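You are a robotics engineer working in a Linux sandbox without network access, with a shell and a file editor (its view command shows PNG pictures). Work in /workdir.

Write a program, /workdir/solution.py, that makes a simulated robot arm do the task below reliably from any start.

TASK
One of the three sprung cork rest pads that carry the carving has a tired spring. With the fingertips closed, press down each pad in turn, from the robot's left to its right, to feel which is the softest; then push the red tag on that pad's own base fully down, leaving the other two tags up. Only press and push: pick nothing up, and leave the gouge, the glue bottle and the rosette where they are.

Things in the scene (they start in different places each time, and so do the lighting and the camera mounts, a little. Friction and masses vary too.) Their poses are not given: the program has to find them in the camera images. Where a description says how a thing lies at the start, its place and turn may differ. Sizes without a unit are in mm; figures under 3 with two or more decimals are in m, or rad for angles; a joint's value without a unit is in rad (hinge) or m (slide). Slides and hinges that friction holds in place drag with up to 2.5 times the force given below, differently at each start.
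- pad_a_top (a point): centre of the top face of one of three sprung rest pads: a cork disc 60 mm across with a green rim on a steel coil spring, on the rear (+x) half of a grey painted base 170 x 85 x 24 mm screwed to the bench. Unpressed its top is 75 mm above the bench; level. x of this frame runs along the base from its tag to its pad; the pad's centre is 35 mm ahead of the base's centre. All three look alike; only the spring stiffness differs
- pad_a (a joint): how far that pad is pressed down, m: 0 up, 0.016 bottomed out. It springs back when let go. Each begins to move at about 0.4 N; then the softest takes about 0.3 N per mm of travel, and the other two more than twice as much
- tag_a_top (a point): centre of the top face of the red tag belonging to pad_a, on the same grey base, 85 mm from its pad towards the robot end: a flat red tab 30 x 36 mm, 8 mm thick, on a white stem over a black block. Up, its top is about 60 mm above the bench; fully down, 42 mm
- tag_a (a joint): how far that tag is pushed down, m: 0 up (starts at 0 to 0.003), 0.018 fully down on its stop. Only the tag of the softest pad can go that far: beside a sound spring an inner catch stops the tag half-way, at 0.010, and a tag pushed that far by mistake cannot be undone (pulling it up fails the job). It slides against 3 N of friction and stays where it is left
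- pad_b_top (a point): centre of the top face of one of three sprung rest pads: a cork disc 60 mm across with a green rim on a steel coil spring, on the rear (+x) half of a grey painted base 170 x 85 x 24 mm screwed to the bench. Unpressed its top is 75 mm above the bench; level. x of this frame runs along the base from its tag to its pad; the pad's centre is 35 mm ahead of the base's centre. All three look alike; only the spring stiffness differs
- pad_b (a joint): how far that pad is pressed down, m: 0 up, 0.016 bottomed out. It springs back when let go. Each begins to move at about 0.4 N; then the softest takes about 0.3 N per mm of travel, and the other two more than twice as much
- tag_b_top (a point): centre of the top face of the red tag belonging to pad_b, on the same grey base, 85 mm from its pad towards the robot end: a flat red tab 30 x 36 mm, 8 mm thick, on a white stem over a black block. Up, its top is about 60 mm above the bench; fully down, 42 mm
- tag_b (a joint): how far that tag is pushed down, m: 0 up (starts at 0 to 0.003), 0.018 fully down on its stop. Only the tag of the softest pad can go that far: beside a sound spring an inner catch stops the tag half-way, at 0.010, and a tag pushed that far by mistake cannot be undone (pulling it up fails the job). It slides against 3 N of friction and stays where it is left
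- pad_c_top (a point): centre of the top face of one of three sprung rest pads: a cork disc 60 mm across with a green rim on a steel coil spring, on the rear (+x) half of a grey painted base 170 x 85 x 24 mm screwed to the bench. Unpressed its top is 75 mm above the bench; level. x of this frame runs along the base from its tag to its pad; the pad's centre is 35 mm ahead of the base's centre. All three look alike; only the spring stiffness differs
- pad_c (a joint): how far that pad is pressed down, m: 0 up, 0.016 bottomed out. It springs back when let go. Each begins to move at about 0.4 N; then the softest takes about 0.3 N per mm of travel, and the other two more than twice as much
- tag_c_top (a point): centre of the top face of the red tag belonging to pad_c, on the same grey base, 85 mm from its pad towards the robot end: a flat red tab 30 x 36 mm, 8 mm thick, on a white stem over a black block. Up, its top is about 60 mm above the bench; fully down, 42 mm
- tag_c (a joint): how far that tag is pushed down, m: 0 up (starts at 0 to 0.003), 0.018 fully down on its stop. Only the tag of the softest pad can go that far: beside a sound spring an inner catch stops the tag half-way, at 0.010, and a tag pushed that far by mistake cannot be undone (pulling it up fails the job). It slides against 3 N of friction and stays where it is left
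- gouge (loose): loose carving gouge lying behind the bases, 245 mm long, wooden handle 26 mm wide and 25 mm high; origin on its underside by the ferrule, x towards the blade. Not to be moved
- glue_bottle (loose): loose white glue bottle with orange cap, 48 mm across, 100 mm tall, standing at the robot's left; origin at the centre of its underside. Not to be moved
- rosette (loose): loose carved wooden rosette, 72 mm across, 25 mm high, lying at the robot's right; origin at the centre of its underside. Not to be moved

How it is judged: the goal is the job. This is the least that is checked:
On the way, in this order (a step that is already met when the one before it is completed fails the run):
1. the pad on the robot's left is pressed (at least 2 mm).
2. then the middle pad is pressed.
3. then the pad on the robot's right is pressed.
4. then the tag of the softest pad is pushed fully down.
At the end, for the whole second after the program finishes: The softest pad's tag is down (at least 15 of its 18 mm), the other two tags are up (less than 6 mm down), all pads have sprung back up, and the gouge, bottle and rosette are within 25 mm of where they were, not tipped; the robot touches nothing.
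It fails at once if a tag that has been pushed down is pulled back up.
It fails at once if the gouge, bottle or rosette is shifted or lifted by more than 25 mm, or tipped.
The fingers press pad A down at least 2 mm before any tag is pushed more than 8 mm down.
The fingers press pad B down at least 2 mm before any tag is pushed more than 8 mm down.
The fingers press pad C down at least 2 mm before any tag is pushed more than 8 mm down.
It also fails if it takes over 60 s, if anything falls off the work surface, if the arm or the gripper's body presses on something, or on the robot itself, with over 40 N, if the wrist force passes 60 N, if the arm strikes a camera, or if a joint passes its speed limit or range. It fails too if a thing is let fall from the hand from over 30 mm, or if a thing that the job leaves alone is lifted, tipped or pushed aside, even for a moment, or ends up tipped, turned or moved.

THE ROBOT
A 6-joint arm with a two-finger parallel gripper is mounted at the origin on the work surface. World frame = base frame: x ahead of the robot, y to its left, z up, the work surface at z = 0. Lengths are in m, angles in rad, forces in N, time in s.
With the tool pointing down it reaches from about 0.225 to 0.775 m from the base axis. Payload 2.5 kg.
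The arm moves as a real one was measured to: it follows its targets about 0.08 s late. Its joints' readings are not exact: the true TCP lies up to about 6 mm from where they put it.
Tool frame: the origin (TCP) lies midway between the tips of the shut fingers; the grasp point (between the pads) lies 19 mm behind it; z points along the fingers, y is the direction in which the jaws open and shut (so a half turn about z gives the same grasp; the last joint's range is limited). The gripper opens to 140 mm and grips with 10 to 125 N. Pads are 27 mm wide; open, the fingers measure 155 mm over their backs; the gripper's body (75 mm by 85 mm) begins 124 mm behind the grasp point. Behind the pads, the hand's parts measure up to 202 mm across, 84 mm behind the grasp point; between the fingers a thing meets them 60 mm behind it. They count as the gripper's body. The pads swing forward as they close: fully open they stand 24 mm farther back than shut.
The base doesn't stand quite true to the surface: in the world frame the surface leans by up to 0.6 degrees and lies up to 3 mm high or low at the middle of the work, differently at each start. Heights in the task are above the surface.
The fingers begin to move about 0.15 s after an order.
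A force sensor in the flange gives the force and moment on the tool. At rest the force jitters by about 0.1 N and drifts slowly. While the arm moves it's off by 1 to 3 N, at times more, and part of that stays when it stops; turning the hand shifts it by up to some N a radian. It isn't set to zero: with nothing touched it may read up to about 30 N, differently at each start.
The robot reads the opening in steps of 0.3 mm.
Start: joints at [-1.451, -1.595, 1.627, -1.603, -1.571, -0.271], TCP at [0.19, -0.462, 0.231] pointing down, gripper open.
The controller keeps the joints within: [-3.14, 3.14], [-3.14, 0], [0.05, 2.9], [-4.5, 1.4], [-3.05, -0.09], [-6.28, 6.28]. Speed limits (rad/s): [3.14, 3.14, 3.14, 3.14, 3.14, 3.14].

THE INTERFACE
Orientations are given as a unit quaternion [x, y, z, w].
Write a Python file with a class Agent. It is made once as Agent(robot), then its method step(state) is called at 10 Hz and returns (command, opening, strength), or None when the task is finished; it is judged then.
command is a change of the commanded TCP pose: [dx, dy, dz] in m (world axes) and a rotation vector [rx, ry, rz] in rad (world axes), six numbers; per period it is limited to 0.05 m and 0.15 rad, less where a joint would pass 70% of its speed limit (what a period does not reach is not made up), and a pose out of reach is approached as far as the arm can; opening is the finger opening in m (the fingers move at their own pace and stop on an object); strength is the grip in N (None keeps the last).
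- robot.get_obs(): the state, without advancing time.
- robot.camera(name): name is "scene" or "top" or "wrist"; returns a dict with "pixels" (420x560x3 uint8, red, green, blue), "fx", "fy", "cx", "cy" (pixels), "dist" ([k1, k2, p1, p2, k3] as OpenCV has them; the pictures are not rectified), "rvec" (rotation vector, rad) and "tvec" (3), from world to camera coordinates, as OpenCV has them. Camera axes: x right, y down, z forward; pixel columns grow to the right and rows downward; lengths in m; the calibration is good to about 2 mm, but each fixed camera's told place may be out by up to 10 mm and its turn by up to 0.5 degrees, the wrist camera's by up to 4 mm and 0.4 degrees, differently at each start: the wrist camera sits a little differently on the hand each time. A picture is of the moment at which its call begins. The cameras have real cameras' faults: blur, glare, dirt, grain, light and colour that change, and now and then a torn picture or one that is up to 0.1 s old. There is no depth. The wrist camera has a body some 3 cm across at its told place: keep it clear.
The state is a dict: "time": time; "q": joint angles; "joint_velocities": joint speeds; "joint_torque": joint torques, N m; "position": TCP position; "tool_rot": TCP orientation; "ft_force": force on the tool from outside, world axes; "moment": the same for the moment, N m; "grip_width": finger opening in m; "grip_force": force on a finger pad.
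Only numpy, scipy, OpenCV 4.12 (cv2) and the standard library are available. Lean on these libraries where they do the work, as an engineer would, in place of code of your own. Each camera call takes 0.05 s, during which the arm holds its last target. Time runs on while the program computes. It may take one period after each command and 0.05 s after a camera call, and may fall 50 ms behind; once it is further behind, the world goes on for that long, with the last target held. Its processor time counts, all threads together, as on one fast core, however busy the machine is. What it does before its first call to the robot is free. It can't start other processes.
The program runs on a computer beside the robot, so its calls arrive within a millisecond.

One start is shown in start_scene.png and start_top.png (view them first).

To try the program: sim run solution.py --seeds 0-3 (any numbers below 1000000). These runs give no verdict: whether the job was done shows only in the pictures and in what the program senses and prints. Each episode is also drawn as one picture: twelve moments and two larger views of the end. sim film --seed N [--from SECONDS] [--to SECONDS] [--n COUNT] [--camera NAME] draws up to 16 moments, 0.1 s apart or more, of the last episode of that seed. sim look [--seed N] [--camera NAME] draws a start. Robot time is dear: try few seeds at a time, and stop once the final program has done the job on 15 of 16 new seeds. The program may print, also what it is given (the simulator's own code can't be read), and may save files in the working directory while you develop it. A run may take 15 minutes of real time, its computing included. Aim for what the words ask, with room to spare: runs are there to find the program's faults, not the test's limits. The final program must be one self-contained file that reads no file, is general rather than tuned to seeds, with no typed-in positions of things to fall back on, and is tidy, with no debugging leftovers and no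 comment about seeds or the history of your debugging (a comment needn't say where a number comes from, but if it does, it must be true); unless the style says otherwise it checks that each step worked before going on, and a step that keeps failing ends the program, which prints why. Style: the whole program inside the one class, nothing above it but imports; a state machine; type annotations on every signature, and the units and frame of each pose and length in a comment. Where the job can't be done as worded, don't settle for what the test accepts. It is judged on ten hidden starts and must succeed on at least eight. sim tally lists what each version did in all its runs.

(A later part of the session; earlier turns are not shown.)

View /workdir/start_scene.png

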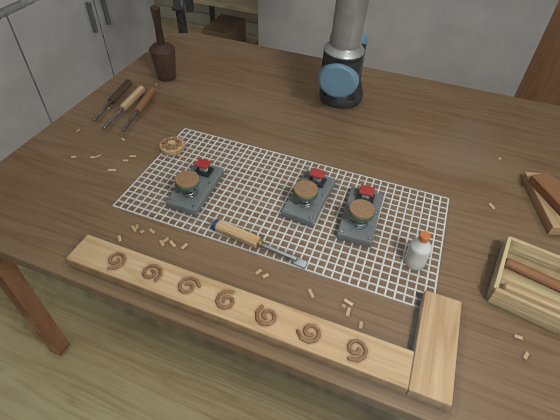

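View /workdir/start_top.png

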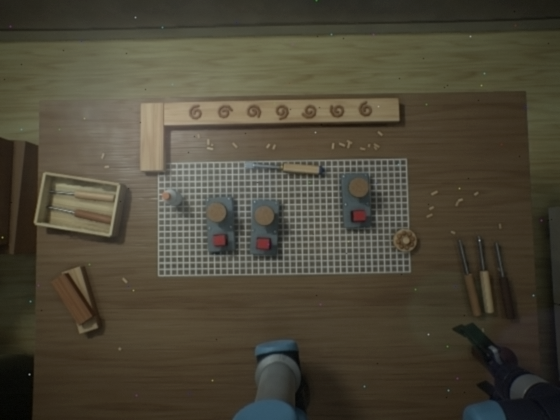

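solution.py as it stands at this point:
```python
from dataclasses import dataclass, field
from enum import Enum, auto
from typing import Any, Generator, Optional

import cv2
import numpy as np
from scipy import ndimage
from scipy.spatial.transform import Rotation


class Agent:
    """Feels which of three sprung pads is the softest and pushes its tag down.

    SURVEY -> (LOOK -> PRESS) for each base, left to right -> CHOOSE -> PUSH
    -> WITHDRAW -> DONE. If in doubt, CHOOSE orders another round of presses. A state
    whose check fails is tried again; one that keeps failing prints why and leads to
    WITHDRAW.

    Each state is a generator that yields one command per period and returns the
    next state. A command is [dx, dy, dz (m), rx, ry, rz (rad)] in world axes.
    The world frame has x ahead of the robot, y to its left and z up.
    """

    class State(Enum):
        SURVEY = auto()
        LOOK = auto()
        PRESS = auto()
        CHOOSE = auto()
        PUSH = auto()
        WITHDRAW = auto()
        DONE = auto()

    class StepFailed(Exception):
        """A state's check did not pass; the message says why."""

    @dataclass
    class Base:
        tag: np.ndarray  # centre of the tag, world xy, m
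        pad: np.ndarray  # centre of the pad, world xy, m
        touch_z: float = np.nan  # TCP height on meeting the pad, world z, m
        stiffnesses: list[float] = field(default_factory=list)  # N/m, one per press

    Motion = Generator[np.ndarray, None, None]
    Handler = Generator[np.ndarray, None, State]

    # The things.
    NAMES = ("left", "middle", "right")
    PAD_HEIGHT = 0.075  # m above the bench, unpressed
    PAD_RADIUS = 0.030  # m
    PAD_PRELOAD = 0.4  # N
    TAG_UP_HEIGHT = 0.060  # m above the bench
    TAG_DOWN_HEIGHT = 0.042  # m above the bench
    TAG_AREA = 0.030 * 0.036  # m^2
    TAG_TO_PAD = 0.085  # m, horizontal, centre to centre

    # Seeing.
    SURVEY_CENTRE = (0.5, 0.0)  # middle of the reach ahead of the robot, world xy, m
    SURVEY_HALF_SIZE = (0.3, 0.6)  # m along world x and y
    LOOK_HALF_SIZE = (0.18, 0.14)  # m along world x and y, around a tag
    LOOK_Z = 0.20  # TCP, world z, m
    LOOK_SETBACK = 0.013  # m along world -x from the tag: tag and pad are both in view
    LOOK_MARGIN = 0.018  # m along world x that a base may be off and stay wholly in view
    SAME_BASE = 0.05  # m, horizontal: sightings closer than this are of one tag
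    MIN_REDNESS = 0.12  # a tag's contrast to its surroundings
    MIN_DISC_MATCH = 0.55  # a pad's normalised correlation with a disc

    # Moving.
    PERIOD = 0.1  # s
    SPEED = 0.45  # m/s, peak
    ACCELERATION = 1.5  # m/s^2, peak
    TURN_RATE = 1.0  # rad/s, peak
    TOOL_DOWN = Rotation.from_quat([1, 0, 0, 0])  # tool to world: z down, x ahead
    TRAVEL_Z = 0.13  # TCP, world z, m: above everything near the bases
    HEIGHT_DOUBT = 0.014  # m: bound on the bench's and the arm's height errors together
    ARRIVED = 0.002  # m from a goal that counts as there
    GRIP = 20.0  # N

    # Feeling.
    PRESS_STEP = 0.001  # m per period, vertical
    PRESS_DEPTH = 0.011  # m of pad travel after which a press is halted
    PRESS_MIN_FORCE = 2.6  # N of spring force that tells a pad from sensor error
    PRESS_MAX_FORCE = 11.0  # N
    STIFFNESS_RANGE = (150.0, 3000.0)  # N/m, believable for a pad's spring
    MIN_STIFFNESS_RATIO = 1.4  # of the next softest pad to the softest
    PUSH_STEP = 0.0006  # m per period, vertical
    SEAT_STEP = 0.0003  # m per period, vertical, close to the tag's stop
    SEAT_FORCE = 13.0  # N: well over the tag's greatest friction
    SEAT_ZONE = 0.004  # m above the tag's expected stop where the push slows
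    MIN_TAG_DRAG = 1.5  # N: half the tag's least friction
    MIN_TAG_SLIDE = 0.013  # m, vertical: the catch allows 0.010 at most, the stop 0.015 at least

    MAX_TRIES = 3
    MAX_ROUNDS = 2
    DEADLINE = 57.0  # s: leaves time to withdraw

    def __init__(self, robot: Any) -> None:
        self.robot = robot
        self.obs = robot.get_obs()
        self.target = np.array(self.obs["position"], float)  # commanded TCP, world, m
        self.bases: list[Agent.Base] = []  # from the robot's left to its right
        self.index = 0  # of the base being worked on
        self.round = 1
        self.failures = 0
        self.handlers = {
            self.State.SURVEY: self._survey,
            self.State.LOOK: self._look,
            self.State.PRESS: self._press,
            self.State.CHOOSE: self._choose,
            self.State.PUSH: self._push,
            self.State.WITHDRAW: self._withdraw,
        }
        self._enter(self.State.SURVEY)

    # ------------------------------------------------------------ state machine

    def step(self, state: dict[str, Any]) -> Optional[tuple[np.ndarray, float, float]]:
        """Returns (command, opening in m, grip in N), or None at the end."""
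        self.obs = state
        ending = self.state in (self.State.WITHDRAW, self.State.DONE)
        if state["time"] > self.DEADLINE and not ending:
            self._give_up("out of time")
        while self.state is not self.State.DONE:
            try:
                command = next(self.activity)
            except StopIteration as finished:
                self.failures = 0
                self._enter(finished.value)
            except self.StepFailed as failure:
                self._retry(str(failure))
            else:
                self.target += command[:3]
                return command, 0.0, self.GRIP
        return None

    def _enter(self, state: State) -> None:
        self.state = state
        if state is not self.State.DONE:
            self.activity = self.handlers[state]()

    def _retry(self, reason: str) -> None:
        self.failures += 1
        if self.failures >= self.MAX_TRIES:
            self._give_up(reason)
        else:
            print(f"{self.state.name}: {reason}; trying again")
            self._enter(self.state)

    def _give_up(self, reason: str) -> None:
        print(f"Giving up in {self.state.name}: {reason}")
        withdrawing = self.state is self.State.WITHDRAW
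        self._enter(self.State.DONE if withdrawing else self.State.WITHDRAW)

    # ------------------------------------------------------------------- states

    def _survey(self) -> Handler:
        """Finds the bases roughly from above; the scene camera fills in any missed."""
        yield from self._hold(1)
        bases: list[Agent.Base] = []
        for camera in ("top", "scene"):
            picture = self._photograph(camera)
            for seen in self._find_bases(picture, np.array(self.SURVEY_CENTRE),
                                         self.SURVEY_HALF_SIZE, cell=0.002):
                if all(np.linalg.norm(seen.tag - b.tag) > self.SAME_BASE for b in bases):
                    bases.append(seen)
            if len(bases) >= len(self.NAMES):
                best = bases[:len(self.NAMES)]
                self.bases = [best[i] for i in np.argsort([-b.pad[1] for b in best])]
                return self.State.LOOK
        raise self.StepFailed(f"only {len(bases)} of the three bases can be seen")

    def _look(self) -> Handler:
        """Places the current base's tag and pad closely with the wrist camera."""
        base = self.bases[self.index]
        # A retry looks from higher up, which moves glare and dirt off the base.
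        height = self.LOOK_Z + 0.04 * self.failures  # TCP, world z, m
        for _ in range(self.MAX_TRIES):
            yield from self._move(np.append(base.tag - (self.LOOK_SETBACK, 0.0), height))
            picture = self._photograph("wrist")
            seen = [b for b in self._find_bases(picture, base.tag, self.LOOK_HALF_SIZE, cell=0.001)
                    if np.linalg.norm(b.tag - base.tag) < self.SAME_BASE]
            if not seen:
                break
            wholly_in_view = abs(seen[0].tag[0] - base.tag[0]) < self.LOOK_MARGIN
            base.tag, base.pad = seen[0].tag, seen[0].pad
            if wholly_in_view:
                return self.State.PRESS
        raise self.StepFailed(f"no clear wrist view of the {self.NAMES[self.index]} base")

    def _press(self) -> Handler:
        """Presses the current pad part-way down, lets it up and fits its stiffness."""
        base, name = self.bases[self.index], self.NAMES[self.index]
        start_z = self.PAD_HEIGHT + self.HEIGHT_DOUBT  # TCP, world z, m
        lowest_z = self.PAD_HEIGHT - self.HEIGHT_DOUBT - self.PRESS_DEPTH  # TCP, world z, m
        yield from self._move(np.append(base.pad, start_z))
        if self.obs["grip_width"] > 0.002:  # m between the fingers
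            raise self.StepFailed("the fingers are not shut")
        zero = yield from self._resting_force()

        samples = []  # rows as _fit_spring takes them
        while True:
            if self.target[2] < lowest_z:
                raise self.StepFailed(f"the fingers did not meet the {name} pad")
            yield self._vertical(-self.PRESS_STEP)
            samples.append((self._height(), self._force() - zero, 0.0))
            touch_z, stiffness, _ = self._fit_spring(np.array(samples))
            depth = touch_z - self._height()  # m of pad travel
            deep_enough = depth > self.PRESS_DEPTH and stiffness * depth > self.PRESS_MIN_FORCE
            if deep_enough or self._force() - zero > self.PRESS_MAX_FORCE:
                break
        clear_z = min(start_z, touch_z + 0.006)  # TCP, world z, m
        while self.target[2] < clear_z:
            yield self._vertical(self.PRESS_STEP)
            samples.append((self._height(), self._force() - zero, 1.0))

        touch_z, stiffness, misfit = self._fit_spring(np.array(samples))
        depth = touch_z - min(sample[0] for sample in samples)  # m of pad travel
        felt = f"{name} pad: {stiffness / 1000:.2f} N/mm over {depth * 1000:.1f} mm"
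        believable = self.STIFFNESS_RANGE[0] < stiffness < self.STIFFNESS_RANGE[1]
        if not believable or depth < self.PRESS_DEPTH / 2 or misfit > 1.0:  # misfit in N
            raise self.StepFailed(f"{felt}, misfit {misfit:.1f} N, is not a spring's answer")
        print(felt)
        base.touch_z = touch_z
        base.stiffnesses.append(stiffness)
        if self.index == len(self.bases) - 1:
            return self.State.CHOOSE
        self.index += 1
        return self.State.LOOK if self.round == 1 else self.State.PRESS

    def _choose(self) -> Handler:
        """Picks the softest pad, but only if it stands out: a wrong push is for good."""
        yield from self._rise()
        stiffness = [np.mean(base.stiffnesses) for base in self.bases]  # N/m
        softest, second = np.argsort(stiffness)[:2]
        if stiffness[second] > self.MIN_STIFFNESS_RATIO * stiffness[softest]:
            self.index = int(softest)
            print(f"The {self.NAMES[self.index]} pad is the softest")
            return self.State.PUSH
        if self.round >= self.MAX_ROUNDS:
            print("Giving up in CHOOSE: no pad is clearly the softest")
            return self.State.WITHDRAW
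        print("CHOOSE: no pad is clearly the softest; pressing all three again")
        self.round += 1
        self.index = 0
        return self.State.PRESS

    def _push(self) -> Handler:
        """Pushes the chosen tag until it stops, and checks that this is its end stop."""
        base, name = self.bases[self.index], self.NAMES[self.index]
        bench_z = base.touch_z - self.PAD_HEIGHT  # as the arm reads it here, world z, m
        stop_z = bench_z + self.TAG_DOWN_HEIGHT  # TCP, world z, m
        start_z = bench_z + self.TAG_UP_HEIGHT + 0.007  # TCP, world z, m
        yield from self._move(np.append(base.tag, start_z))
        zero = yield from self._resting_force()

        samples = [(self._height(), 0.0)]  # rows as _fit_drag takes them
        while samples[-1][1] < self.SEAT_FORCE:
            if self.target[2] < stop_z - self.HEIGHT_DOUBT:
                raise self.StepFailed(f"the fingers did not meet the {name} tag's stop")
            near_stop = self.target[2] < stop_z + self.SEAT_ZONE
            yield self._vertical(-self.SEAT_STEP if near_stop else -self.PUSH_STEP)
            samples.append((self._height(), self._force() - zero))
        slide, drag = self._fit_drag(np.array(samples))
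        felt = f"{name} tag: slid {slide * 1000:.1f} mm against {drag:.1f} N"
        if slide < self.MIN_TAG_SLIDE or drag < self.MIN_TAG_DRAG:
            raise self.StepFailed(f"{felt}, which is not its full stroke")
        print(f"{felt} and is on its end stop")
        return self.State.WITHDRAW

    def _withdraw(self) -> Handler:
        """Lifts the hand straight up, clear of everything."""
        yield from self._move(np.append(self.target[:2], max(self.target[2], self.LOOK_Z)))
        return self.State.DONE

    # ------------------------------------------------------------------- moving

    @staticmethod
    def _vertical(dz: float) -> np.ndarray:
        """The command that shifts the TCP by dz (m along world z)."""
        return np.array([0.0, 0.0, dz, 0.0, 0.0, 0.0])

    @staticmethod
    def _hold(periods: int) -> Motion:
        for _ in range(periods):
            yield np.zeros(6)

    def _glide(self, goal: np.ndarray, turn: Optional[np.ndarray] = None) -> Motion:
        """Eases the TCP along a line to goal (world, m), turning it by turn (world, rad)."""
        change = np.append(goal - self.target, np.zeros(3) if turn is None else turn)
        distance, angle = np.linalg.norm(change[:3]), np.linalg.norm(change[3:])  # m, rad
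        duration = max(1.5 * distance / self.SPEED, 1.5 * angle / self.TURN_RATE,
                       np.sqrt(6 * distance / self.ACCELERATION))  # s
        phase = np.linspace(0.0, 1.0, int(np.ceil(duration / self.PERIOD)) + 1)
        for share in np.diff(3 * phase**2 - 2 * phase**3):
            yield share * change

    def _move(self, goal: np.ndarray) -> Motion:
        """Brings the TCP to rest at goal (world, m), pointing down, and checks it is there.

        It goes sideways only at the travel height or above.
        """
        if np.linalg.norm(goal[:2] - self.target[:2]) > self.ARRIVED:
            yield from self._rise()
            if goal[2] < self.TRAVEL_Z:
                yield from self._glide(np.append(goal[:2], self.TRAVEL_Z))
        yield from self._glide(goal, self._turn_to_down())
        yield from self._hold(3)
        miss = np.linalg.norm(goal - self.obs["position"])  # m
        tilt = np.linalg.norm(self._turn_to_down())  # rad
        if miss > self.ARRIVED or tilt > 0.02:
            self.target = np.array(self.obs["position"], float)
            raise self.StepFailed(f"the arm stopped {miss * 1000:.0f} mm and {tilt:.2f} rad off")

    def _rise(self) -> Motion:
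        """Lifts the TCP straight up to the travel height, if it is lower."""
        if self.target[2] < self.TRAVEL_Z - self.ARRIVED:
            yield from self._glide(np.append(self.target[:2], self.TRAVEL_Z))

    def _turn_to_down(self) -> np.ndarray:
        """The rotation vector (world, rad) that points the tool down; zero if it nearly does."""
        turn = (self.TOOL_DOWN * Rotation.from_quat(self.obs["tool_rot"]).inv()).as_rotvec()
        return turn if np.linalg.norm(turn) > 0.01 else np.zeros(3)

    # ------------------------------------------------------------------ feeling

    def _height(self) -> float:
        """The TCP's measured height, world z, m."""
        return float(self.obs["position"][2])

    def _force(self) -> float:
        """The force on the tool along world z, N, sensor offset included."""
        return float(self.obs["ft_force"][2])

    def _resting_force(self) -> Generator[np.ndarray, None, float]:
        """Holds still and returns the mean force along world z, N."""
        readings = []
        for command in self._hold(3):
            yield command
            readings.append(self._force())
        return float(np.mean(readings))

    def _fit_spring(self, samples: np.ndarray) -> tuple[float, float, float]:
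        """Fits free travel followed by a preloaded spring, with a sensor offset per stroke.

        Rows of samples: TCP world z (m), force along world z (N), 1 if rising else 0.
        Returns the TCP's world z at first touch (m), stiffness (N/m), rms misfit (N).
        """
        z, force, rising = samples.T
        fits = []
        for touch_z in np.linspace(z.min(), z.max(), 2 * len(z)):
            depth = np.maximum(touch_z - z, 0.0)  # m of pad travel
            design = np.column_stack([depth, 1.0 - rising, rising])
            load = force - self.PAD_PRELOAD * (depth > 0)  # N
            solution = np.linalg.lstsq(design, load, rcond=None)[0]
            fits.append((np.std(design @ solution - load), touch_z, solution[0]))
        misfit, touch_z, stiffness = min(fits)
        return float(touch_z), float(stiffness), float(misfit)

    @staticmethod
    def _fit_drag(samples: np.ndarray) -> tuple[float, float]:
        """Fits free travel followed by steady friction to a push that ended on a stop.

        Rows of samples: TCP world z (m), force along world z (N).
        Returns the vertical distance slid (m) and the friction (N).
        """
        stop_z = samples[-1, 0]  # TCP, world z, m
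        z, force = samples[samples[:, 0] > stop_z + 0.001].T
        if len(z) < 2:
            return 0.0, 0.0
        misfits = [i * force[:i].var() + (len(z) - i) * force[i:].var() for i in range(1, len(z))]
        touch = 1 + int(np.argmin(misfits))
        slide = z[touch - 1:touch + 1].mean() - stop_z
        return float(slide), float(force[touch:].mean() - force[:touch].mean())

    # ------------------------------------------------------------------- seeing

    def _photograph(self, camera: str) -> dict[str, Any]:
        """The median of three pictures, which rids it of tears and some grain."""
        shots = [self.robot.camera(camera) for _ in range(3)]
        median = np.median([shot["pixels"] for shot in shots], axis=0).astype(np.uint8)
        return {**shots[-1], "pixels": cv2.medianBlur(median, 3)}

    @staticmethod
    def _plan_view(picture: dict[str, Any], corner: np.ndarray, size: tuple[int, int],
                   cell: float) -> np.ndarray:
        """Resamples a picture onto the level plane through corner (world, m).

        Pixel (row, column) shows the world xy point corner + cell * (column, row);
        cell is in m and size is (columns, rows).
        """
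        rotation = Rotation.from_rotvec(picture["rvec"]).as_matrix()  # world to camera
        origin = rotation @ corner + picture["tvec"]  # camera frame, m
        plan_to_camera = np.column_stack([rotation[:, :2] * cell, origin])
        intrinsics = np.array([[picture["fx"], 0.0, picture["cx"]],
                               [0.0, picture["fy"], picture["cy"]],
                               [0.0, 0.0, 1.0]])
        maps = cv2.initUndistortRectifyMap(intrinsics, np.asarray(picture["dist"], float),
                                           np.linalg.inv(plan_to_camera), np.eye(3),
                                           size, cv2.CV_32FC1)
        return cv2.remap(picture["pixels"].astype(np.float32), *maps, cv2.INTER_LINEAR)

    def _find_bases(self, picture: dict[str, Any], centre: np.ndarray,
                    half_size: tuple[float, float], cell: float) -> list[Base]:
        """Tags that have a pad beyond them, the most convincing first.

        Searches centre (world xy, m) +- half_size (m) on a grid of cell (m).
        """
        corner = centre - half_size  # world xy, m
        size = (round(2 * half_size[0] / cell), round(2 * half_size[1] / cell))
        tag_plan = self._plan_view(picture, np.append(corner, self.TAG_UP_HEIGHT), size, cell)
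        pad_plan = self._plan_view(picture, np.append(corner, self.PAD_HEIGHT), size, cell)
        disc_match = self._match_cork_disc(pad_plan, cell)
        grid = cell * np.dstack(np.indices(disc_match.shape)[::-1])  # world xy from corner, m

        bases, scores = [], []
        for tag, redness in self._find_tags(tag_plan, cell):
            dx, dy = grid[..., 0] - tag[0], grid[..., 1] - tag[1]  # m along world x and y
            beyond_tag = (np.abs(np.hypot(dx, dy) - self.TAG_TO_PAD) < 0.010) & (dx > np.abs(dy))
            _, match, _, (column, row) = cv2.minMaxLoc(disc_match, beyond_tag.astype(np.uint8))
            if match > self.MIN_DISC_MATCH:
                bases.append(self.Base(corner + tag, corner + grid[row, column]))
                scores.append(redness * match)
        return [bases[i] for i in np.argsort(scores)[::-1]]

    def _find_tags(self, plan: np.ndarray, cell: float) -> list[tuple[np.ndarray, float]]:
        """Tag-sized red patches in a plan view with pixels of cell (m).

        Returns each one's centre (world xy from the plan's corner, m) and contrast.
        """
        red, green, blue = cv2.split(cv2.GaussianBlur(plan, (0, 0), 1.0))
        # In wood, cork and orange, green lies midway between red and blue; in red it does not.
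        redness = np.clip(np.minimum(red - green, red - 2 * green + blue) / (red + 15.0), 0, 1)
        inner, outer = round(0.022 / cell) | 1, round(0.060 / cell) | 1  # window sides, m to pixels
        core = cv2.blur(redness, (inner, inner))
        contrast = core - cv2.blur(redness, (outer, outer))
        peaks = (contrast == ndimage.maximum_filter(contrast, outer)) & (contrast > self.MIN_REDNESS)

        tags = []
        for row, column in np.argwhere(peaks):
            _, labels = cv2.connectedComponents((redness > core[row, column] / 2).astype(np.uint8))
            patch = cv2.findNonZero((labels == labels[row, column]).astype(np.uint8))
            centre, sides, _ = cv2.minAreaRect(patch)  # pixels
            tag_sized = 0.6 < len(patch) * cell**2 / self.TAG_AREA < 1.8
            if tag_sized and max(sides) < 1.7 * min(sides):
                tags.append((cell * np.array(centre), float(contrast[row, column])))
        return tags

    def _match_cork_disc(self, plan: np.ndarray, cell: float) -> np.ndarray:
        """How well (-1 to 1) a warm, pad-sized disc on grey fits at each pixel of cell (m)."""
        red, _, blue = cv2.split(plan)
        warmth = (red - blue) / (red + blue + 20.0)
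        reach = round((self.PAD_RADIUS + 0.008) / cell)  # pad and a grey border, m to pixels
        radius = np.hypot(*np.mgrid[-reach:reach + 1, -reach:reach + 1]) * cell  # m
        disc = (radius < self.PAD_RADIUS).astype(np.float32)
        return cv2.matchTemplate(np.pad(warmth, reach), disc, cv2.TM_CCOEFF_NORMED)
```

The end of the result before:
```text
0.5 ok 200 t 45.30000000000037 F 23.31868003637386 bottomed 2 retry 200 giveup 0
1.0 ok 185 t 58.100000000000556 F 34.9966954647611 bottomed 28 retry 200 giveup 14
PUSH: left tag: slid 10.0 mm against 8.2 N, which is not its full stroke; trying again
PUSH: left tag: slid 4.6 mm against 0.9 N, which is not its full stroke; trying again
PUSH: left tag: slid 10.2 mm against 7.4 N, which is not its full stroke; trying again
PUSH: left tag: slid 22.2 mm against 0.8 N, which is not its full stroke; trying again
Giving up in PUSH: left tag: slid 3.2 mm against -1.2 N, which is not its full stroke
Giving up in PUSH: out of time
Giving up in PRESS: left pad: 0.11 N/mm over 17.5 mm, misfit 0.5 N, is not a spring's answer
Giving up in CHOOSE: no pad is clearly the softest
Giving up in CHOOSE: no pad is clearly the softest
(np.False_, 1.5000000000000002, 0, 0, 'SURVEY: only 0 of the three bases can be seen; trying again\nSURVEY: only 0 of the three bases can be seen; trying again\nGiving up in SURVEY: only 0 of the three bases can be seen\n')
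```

```bash
cd /workdir; python3 - <<'E'
s=open('solution.py').read()
a='''            raise self.StepFailed(f"{felt}, which is not its full stroke")
        print(f"{felt} and is on its end stop")
'''
assert a in s
s=s.replace(a,'''            # It is against something hard, so another push would not help.
            print(f"Giving up in PUSH: {felt}, which is not its full stroke")
        else:
            print(f"{felt} and is on its end stop")
''').replace("PRESS_DEPTH = 0.011","PRESS_DEPTH = 0.010")
open('solution.py','w').write(s)
E
sed -i "s/'again' in/'again\\\\n' in/" mc.py; OMP_NUM_THREADS=1 python3 mc.py | grep -E " ok "; sim run solution.py --seeds 100-103
```

```text
0.5 ok 200 t 44.70000000000036 F 17.939745059529194 bottomed 0 retry 1 giveup 0
1.0 ok 181 t 58.20000000000056 F 34.9966954647611 bottomed 27 retry 61 giveup 20
seed 100: ran (37.4 s)
  peaks (forces smoothed over 0.04 s; joint_speed as a share of its limit): {'wrist_N': 12.68, 'joint_speed': 0.46}
  printed:
    left pad: 0.28 N/mm over 11.2 mm
    middle pad: 1.03 N/mm over 11.4 mm
    right pad: 0.70 N/mm over 11.4 mm
    The left pad is the softest
    left tag: slid 16.6 mm against 3.4 N and is on its end stop
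seed 101: ran (37.5 s)
  peaks (forces smoothed over 0.04 s; joint_speed as a share of its limit): {'wrist_N': 16.6, 'joint_speed': 0.4}
  printed:
    left pad: 0.99 N/mm over 10.9 mm
    middle pad: 0.31 N/mm over 10.3 mm
    right pad: 0.74 N/mm over 12.2 mm
    The middle pad is the softest
    middle tag: slid 15.9 mm against 4.8 N and is on its end stop
seed 102: ran (35.8 s)
  peaks (forces smoothed over 0.04 s; joint_speed as a share of its limit): {'wrist_N': 17.12, 'joint_speed': 0.47}
  printed:
    left pad: 0.99 N/mm over 11.4 mm
    middle pad: 0.81 N/mm over 10.1 mm
    right pad: 0.35 N/mm over 11.0 mm
    The right pad is the softest
    right tag: slid 15.5 mm against 3.0 N and is on its end stop
seed 103: ran (35.9 s)
  peaks (forces smoothed over 0.04 s; joint_speed as a share of its limit): {'wrist_N': 14.41, 'joint_speed': 0.41}
  printed:
    left pad: 0.31 N/mm over 10.2 mm
    middle pad: 0.98 N/mm over 11.3 mm
    right pad: 0.75 N/mm over 9.6 mm
    The left pad is the softest
    left tag: slid 17.5 mm against 6.1 N and is on its end stop
seed 100 drawn, picture: /workdir/pics/film_12_100.png
seed 101 drawn, picture: /workdir/pics/film_12_101.png
seed 102 drawn, picture: /workdir/pics/film_12_102.png
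seed 103 drawn, picture: /workdir/pics/film_12_103.png
4 run
```

```bash
cd /workdir; sim run solution.py --seeds 104-109 | grep -v -E "printed|drawn"
```

```text
seed 104: ran (35.5 s)
  peaks (forces smoothed over 0.04 s; joint_speed as a share of its limit): {'wrist_N': 18.02, 'joint_speed': 0.42}
    left pad: 0.69 N/mm over 10.3 mm
    middle pad: 1.04 N/mm over 10.3 mm
    right pad: 0.32 N/mm over 11.6 mm
    The right pad is the softest
    right tag: slid 17.0 mm against 2.7 N and is on its end stop
seed 105: ran (35.1 s)
  peaks (forces smoothed over 0.04 s; joint_speed as a share of its limit): {'wrist_N': 14.15, 'joint_speed': 0.44}
    left pad: 0.35 N/mm over 10.7 mm
    middle pad: 0.69 N/mm over 10.5 mm
    right pad: 0.99 N/mm over 11.1 mm
    The left pad is the softest
    left tag: slid 17.5 mm against 6.6 N and is on its end stop
seed 106: ran (36.0 s)
  peaks (forces smoothed over 0.04 s; joint_speed as a share of its limit): {'wrist_N': 14.38, 'joint_speed': 0.38}
    left pad: 0.33 N/mm over 11.2 mm
    middle pad: 0.95 N/mm over 10.9 mm
    right pad: 0.76 N/mm over 10.9 mm
    The left pad is the softest
    left tag: slid 17.6 mm against 3.3 N and is on its end stop
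seed 107: ran (35.2 s)
  peaks (forces smoothed over 0.04 s; joint_speed as a share of its limit): {'wrist_N': 14.05, 'joint_speed': 0.39}
    left pad: 1.03 N/mm over 10.7 mm
    middle pad: 0.28 N/mm over 10.9 mm
    right pad: 0.73 N/mm over 10.7 mm
    The middle pad is the softest
    middle tag: slid 16.3 mm against 7.3 N and is on its end stop
seed 108: ran (35.5 s)
  peaks (forces smoothed over 0.04 s; joint_speed as a share of its limit): {'wrist_N': 15.81, 'joint_speed': 0.39}
    left pad: 1.04 N/mm over 11.1 mm
    middle pad: 0.29 N/mm over 11.4 mm
    right pad: 0.74 N/mm over 11.2 mm
    The middle pad is the softest
    middle tag: slid 15.5 mm against 5.1 N and is on its end stop
seed 109: ran (35.9 s)
  peaks (forces smoothed over 0.04 s; joint_speed as a share of its limit): {'wrist_N': 13.67, 'joint_speed': 0.44}
    left pad: 0.37 N/mm over 9.9 mm
    middle pad: 1.01 N/mm over 10.0 mm
    right pad: 0.76 N/mm over 11.0 mm
    The left pad is the softest
    left tag: slid 15.8 mm against 3.1 N and is on its end stop
6 run
```

```bash
cd /workdir; sim tally; ls pics; ls -l solution.py; pgrep -af "sim run"
```

```text
version 1, probe0.py: 1 runs, on seeds 1; peak wrist force 0 N, highest fall 0 mm, largest shift of a thing to be left alone 0 mm
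version 2, probe1.py: 3 runs, on seeds 1-3; peak wrist force 14 N, highest fall 0 mm, largest shift of a thing to be left alone 0 mm
version 3, dbg.py: 4 runs, on seeds 4-7; peak wrist force 17 N, highest fall 0 mm, largest shift of a thing to be left alone 0 mm
version 4, solution.py as it stands: 10 runs, on seeds 100-109; peak wrist force 18 N, highest fall 0 mm, largest shift of a thing to be left alone 0 mm
film_12_100.png
film_12_101.png
film_12_102.png
film_12_103.png
film_18_104.png
film_18_105.png
film_18_106.png
film_18_107.png
film_18_108.png
film_18_109.png
film_4_1.png
film_4_2.png
film_4_3.png
film_8_4.png
film_8_5.png
film_8_6.png
film_8_7.png
look_1.png
look_2.png
look_3.png
look_4.png
look_5.png
look_6.png
look_7.png
part_0_5.png
-rw-r--r-- 1 agent agent 22720 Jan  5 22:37 solution.py
```

```bash
cd /workdir; sim run solution.py --seeds 110-115 | grep -v -E "printed|drawn"; sim tally | tail -1; python3 -c "
import cv2,glob,numpy as np
I=[cv2.resize(cv2.imread(glob.glob(f'pics/film_*_{s}.png')[0])[675:],(600,225),interpolation=cv2.INTER_AREA) for s in range(100,116)]
cv2.imwrite('m.png',np.vstack([np.hstack(I[i:i+4]) for i in range(0,16,4)]))"; sed -n 60,275p solution.py
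```

View /workdir/m.png

```text
seed 110: ran (38.4 s)
  peaks (forces smoothed over 0.04 s; joint_speed as a share of its limit): {'wrist_N': 13.62, 'joint_speed': 0.43}
    left pad: 0.32 N/mm over 10.9 mm
    middle pad: 1.01 N/mm over 11.5 mm
    right pad: 0.72 N/mm over 10.8 mm
    The left pad is the softest
    left tag: slid 16.7 mm against 7.3 N and is on its end stop
seed 111: ran (35.3 s)
  peaks (forces smoothed over 0.04 s; joint_speed as a share of its limit): {'wrist_N': 15.72, 'joint_speed': 0.36}
    left pad: 0.27 N/mm over 13.3 mm
    middle pad: 1.03 N/mm over 11.0 mm
    right pad: 0.75 N/mm over 11.3 mm
    The left pad is the softest
    left tag: slid 15.8 mm against 3.8 N and is on its end stop
seed 112: ran (36.4 s)
  peaks (forces smoothed over 0.04 s; joint_speed as a share of its limit): {'wrist_N': 16.67, 'joint_speed': 0.48}
    left pad: 0.76 N/mm over 10.5 mm
    middle pad: 1.02 N/mm over 11.3 mm
    right pad: 0.37 N/mm over 9.8 mm
    The right pad is the softest
    right tag: slid 16.1 mm against 6.5 N and is on its end stop
seed 113: ran (34.3 s)
  peaks (forces smoothed over 0.04 s; joint_speed as a share of its limit): {'wrist_N': 14.78, 'joint_speed': 0.45}
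    left pad: 1.01 N/mm over 10.7 mm
    middle pad: 0.69 N/mm over 10.8 mm
    right pad: 0.35 N/mm over 10.4 mm
    The right pad is the softest
    right tag: slid 17.6 mm against 6.0 N and is on its end stop
seed 114: ran (4.6 s)
  peaks (forces smoothed over 0.04 s; joint_speed as a share of its limit): {'wrist_N': 0.33, 'joint_speed': 0.31}
    SURVEY: only 2 of the three bases can be seen; trying again
    SURVEY: only 2 of the three bases can be seen; trying again
    Giving up in SURVEY: only 2 of the three bases can be seen
seed 115: ran (36.25 s)
  peaks (forces smoothed over 0.04 s; joint_speed as a share of its limit): {'wrist_N': 14.95, 'joint_speed': 0.37}
    left pad: 0.98 N/mm over 10.8 mm
    middle pad: 0.74 N/mm over 10.3 mm
    right pad: 0.34 N/mm over 10.4 mm
    The right pad is the softest
    right tag: slid 16.8 mm against 5.6 N and is on its end stop
6 run
version 4, solution.py as it stands: 16 runs, on seeds 100-115; peak wrist force 18 N, highest fall 0 mm, largest shift of a thing to be left alone 0 mm
    LOOK_Z = 0.20  # TCP, world z, m
    LOOK_SETBACK = 0.013  # m along world -x from the tag: tag and pad are both in view
    LOOK_MARGIN = 0.018  # m along world x that a base may be off and stay wholly in view
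    SAME_BASE = 0.05  # m, horizontal: sightings closer than this are of one tag
    MIN_REDNESS = 0.12  # a tag's contrast to its surroundings
    MIN_DISC_MATCH = 0.55  # a pad's normalised correlation with a disc

    # Moving.
    PERIOD = 0.1  # s
    SPEED = 0.45  # m/s, peak
    ACCELERATION = 1.5  # m/s^2, peak
    TURN_RATE = 1.0  # rad/s, peak
    TOOL_DOWN = Rotation.from_quat([1, 0, 0, 0])  # tool to world: z down, x ahead
    TRAVEL_Z = 0.13  # TCP, world z, m: above everything near the bases
    HEIGHT_DOUBT = 0.014  # m: bound on the bench's and the arm's height errors together
    ARRIVED = 0.002  # m from a goal that counts as there
    GRIP = 20.0  # N

    # Feeling.
    PRESS_STEP = 0.001  # m per period, vertical
    PRESS_DEPTH = 0.010  # m of pad travel after which a press is halted
    PRESS_MIN_FORCE = 2.6  # N of spring force that tells a pad from sensor error
    PRESS_MAX_FORCE = 11.0  # N
    STIFFNESS_RANGE = (150.0, 3000.0)  # N/m, believable for a pad's spring
    MIN_STIFFNESS_RATIO = 1.4  # of the next softest pad to the softest
    PUSH_STEP = 0.0006  # m per period, vertical
    SEAT_STEP = 0.0003  # m per period, vertical, close to the tag's stop
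    SEAT_FORCE = 13.0  # N: well over the tag's greatest friction
    SEAT_ZONE = 0.004  # m above the tag's expected stop where the push slows
    MIN_TAG_DRAG = 1.5  # N: half the tag's least friction
    MIN_TAG_SLIDE = 0.013  # m, vertical: the catch allows 0.010 at most, the stop 0.015 at least

    MAX_TRIES = 3
    MAX_ROUNDS = 2
    DEADLINE = 57.0  # s: leaves time to withdraw

    def __init__(self, robot: Any) -> None:
        self.robot = robot
        self.obs = robot.get_obs()
        self.target = np.array(self.obs["position"], float)  # commanded TCP, world, m
        self.bases: list[Agent.Base] = []  # from the robot's left to its right
        self.index = 0  # of the base being worked on
        self.round = 1
        self.failures = 0
        self.handlers = {
            self.State.SURVEY: self._survey,
            self.State.LOOK: self._look,
            self.State.PRESS: self._press,
            self.State.CHOOSE: self._choose,
            self.State.PUSH: self._push,
            self.State.WITHDRAW: self._withdraw,
        }
        self._enter(self.State.SURVEY)

    # ------------------------------------------------------------ state machine

    def step(self, state: dict[str, Any]) -> Optional[tuple[np.ndarray, float, float]]:
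        """Returns (command, opening in m, grip in N), or None at the end."""
        self.obs = state
        ending = self.state in (self.State.WITHDRAW, self.State.DONE)
        if state["time"] > self.DEADLINE and not ending:
            self._give_up("out of time")
        while self.state is not self.State.DONE:
            try:
                command = next(self.activity)
            except StopIteration as finished:
                self.failures = 0
                self._enter(finished.value)
            except self.StepFailed as failure:
                self._retry(str(failure))
            else:
                self.target += command[:3]
                return command, 0.0, self.GRIP
        return None

    def _enter(self, state: State) -> None:
        self.state = state
        if state is not self.State.DONE:
            self.activity = self.handlers[state]()

    def _retry(self, reason: str) -> None:
        self.failures += 1
        if self.failures >= self.MAX_TRIES:
            self._give_up(reason)
        else:
            print(f"{self.state.name}: {reason}; trying again")
            self._enter(self.state)

    def _give_up(self, reason: str) -> None:
        print(f"Giving up in {self.state.name}: {reason}")
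        withdrawing = self.state is self.State.WITHDRAW
        self._enter(self.State.DONE if withdrawing else self.State.WITHDRAW)

    # ------------------------------------------------------------------- states

    def _survey(self) -> Handler:
        """Finds the bases roughly from above; the scene camera fills in any missed."""
        yield from self._hold(1)
        bases: list[Agent.Base] = []
        for camera in ("top", "scene"):
            picture = self._photograph(camera)
            for seen in self._find_bases(picture, np.array(self.SURVEY_CENTRE),
                                         self.SURVEY_HALF_SIZE, cell=0.002):
                if all(np.linalg.norm(seen.tag - b.tag) > self.SAME_BASE for b in bases):
                    bases.append(seen)
            if len(bases) >= len(self.NAMES):
                best = bases[:len(self.NAMES)]
                self.bases = [best[i] for i in np.argsort([-b.pad[1] for b in best])]
                return self.State.LOOK
        raise self.StepFailed(f"only {len(bases)} of the three bases can be seen")

    def _look(self) -> Handler:
        """Places the current base's tag and pad closely with the wrist camera."""
        base = self.bases[self.index]
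        # A retry looks from higher up, which moves glare and dirt off the base.
        height = self.LOOK_Z + 0.04 * self.failures  # TCP, world z, m
        for _ in range(self.MAX_TRIES):
            yield from self._move(np.append(base.tag - (self.LOOK_SETBACK, 0.0), height))
            picture = self._photograph("wrist")
            seen = [b for b in self._find_bases(picture, base.tag, self.LOOK_HALF_SIZE, cell=0.001)
                    if np.linalg.norm(b.tag - base.tag) < self.SAME_BASE]
            if not seen:
                break
            wholly_in_view = abs(seen[0].tag[0] - base.tag[0]) < self.LOOK_MARGIN
            base.tag, base.pad = seen[0].tag, seen[0].pad
            if wholly_in_view:
                return self.State.PRESS
        raise self.StepFailed(f"no clear wrist view of the {self.NAMES[self.index]} base")

    def _press(self) -> Handler:
        """Presses the current pad part-way down, lets it up and fits its stiffness."""
        base, name = self.bases[self.index], self.NAMES[self.index]
        start_z = self.PAD_HEIGHT + self.HEIGHT_DOUBT  # TCP, world z, m
        lowest_z = self.PAD_HEIGHT - self.HEIGHT_DOUBT - self.PRESS_DEPTH  # TCP, world z, m
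        yield from self._move(np.append(base.pad, start_z))
        if self.obs["grip_width"] > 0.002:  # m between the fingers
            raise self.StepFailed("the fingers are not shut")
        zero = yield from self._resting_force()

        samples = []  # rows as _fit_spring takes them
        while True:
            if self.target[2] < lowest_z:
                raise self.StepFailed(f"the fingers did not meet the {name} pad")
            yield self._vertical(-self.PRESS_STEP)
            samples.append((self._height(), self._force() - zero, 0.0))
            touch_z, stiffness, _ = self._fit_spring(np.array(samples))
            depth = touch_z - self._height()  # m of pad travel
            deep_enough = depth > self.PRESS_DEPTH and stiffness * depth > self.PRESS_MIN_FORCE
            if deep_enough or self._force() - zero > self.PRESS_MAX_FORCE:
                break
        clear_z = min(start_z, touch_z + 0.006)  # TCP, world z, m
        while self.target[2] < clear_z:
            yield self._vertical(self.PRESS_STEP)
            samples.append((self._height(), self._force() - zero, 1.0))

        touch_z, stiffness, misfit = self._fit_spring(np.array(samples))
        depth = touch_z - min(sample[0] for sample in samples)  # m of pad travel
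        felt = f"{name} pad: {stiffness / 1000:.2f} N/mm over {depth * 1000:.1f} mm"
        believable = self.STIFFNESS_RANGE[0] < stiffness < self.STIFFNESS_RANGE[1]
        if not believable or depth < self.PRESS_DEPTH / 2 or misfit > 1.0:  # misfit in N
            raise self.StepFailed(f"{felt}, misfit {misfit:.1f} N, is not a spring's answer")
        print(felt)
        base.touch_z = touch_z
        base.stiffnesses.append(stiffness)
        if self.index == len(self.bases) - 1:
            return self.State.CHOOSE
        self.index += 1
        return self.State.LOOK if self.round == 1 else self.State.PRESS

    def _choose(self) -> Handler:
        """Picks the softest pad, but only if it stands out: a wrong push is for good."""
        yield from self._rise()
        stiffness = [np.mean(base.stiffnesses) for base in self.bases]  # N/m
        softest, second = np.argsort(stiffness)[:2]
        if stiffness[second] > self.MIN_STIFFNESS_RATIO * stiffness[softest]:
            self.index = int(softest)
            print(f"The {self.NAMES[self.index]} pad is the softest")
            return self.State.PUSH
        if self.round >= self.MAX_ROUNDS:
            print("Giving up in CHOOSE: no pad is clearly the softest")
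            return self.State.WITHDRAW
        print("CHOOSE: no pad is clearly the softest; pressing all three again")
        self.round += 1
        self.index = 0
        return self.State.PRESS

    def _push(self) -> Handler:
        """Pushes the chosen tag until it stops, and checks that this is its end stop."""
        base, name = self.bases[self.index], self.NAMES[self.index]
        bench_z = base.touch_z - self.PAD_HEIGHT  # as the arm reads it here, world z, m
        stop_z = bench_z + self.TAG_DOWN_HEIGHT  # TCP, world z, m
        start_z = bench_z + self.TAG_UP_HEIGHT + 0.007  # TCP, world z, m
        yield from self._move(np.append(base.tag, start_z))
        zero = yield from self._resting_force()

        samples = [(self._height(), 0.0)]  # rows as _fit_drag takes them
        while samples[-1][1] < self.SEAT_FORCE:
            if self.target[2] < stop_z - self.HEIGHT_DOUBT:
                raise self.StepFailed(f"the fingers did not meet the {name} tag's stop")
            near_stop = self.target[2] < stop_z + self.SEAT_ZONE
            yield self._vertical(-self.SEAT_STEP if near_stop else -self.PUSH_STEP)
            samples.append((self._height(), self._force() - zero))
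        slide, drag = self._fit_drag(np.array(samples))
        felt = f"{name} tag: slid {slide * 1000:.1f} mm against {drag:.1f} N"
        if slide < self.MIN_TAG_SLIDE or drag < self.MIN_TAG_DRAG:
            # It is against something hard, so another push would not help.
            print(f"Giving up in PUSH: {felt}, which is not its full stroke")
        else:
            print(f"{felt} and is on its end stop")
        return self.State.WITHDRAW

    def _withdraw(self) -> Handler:
        """Lifts the hand straight up, clear of everything."""
        yield from self._move(np.append(self.target[:2], max(self.target[2], self.LOOK_Z)))
        return self.State.DONE
```

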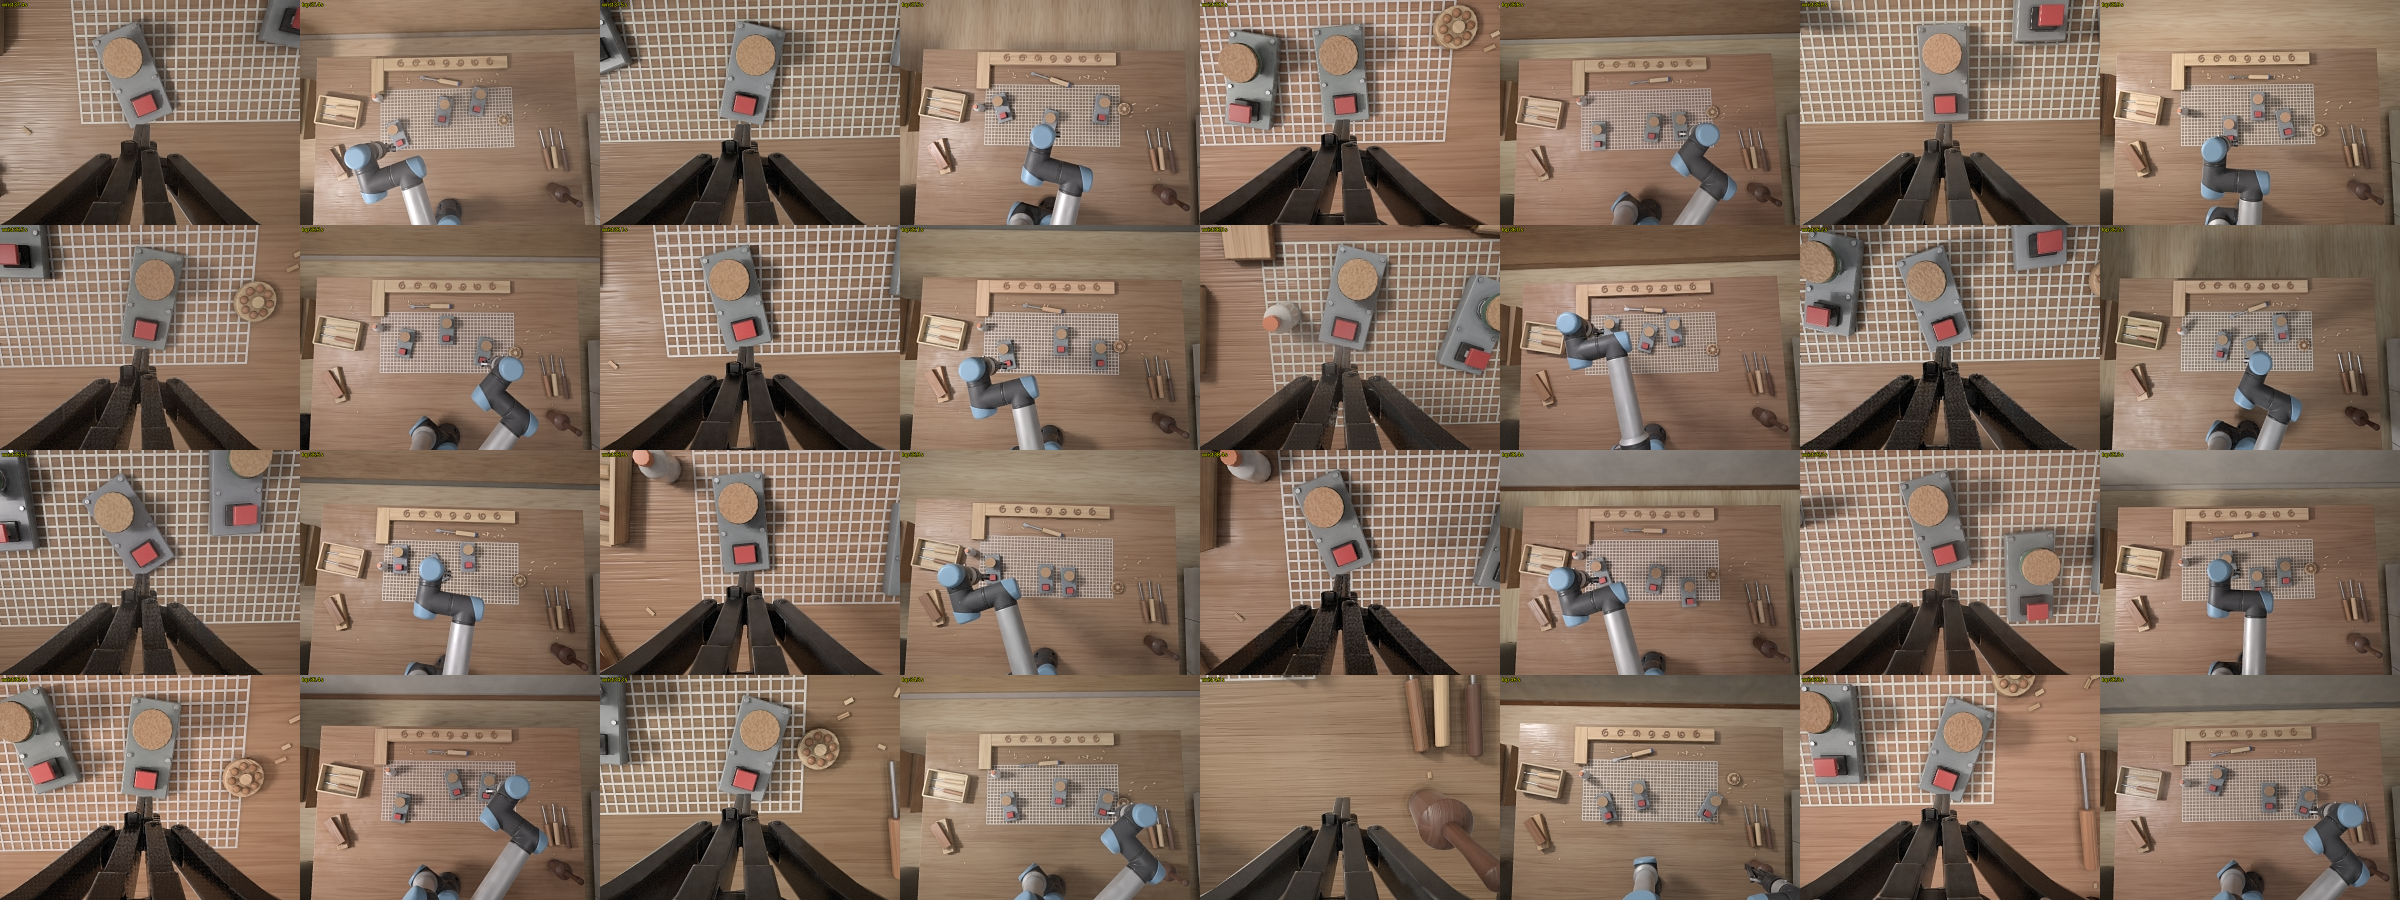

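```bash
cd /workdir; a=$(sim look --seed 114 --camera top | cut -d' ' -f2); b=$(sim look --seed 114 --camera scene| cut -d' ' -f2); cat > d.py <<E
import cv2,pickle,numpy as np
from solution import Agent
a=Agent.__new__(Agent); O=[]
mm=cv2.minMaxLoc
def f(*x):
    r=mm(*x); print('  match',round(r[1],2),r[3]); return r
cv2.minMaxLoc=f
for n,p in(('top','$a'),('scene','$b')):
    c=pickle.load(open(f'data/p0_{n}.pkl','rb')); im=cv2.imread(p); c['pixels']=cv2.medianBlur(im[...,::-1].copy(),3)
    print(n,a._find_tags(a._plan_view(c,np.array([.2,-.6,.06]),(300,600),.002),.002))
    for b in a._find_bases(c,np.array(a.SURVEY_CENTRE),a.SURVEY_HALF_SIZE,.002):
        d=b.pad-b.tag; print('  ',b.tag,np.linalg.norm(d),np.degrees(np.arctan2(d[1],d[0])))
    O.append(cv2.resize(im[100:320,90:480],None,fx=3,fy=3,interpolation=cv2.INTER_CUBIC))
cv2.imwrite('m.png',np.vstack(O))
E
python3 d.py
```

View /workdir/m.png

```text
top [(array([0.21860004, 0.27620004]), 0.34292104840278625), (array([0.288, 0.652]), 0.30940937995910645), (array([0.22 , 0.845]), 0.30114537477493286)]
  match 0.53 (146, 117)
  match 0.89 (185, 334)
  match 0.85 (150, 437)
   [0.488 0.052] 0.0835463942968217 11.040940180323739
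   [0.42  0.245] 0.0850940655980192 19.92558065818435
scene [(array([0.24646153, 0.31469226]), 0.36501532793045044), (array([0.29628   , 0.66296002]), 0.36353600025177), (array([0.22780823, 0.8461781 ]), 0.3145295977592468), (array([0.42 , 0.988]), 0.13983780145645142)]
  match 0.51 (157, 136)
  match 0.91 (187, 339)
  match 0.82 (151, 435)
  match 0.42 (255, 509)
   [0.49628    0.06296002] 0.07916185652704896 10.952213074140333
   [0.42780823 0.2461781 ] 0.07792241007944525 17.80106920005732
```

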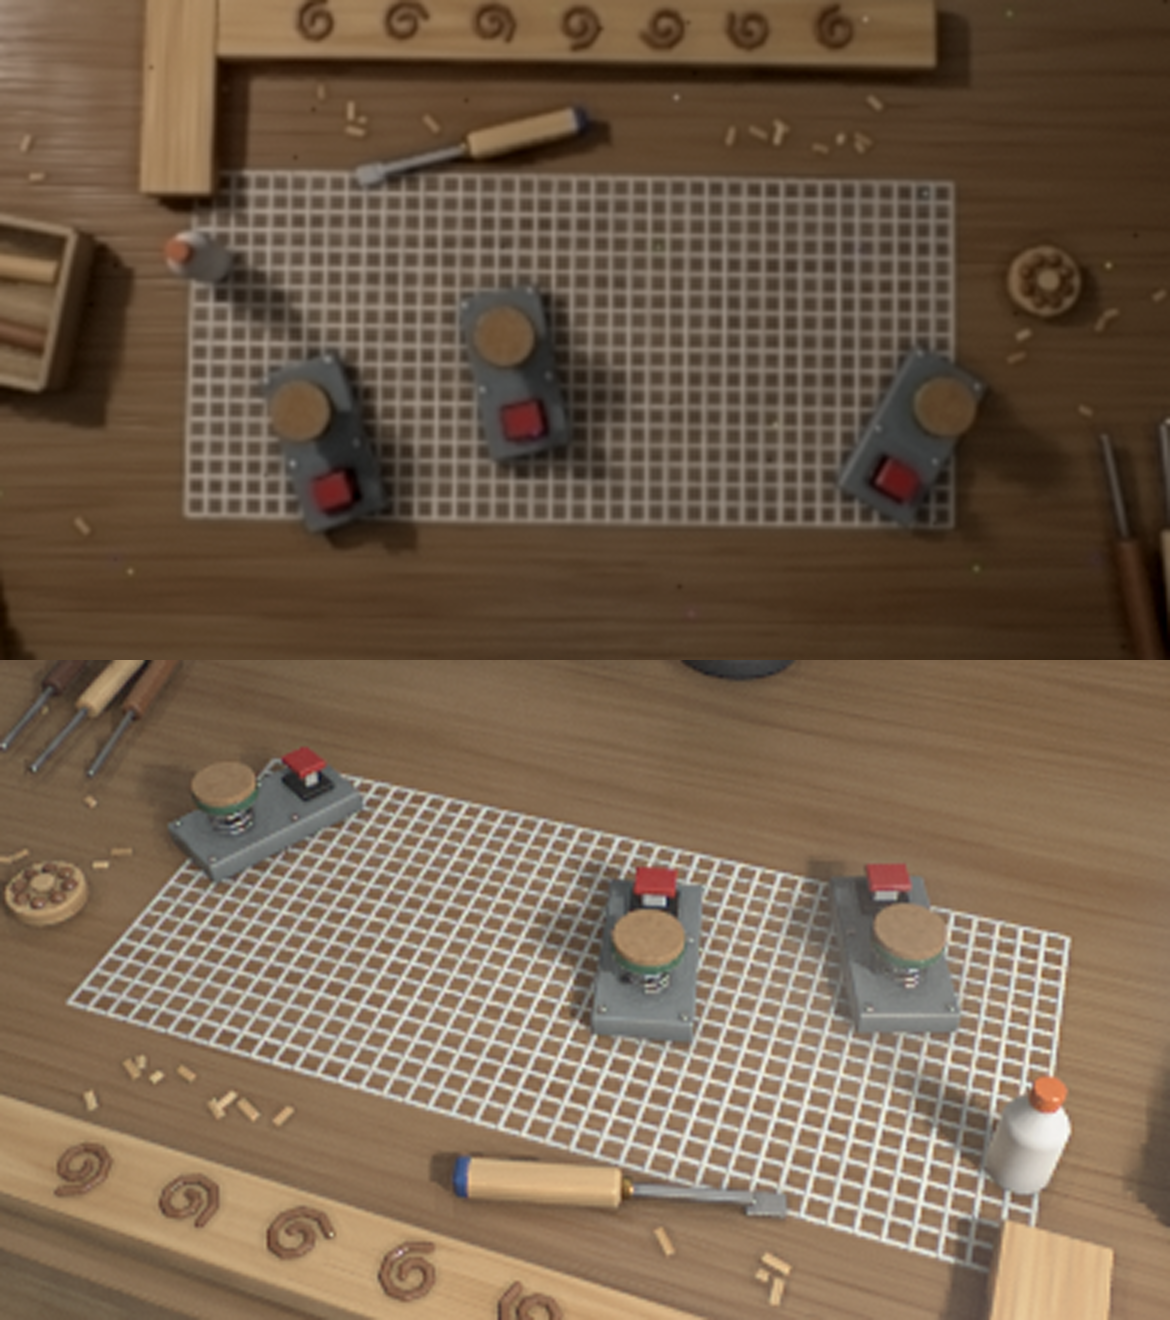

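```bash
cd /workdir; rm -rf data __pycache__ probe0.py probe1.py dbg.py dbg_tail.py off.py mc.py v.py v2.py d.py m.png f.png; ls; sim tally
```

```text
pics
solution.py
start_scene.png
start_top.png
version 1, probe0.py: 1 runs, on seeds 1; peak wrist force 0 N, highest fall 0 mm, largest shift of a thing to be left alone 0 mm
version 2, probe1.py: 3 runs, on seeds 1-3; peak wrist force 14 N, highest fall 0 mm, largest shift of a thing to be left alone 0 mm
version 3, dbg.py: 4 runs, on seeds 4-7; peak wrist force 17 N, highest fall 0 mm, largest shift of a thing to be left alone 0 mm
version 4, solution.py as it stands: 16 runs, on seeds 100-115; peak wrist force 18 N, highest fall 0 mm, largest shift of a thing to be left alone 0 mm
```

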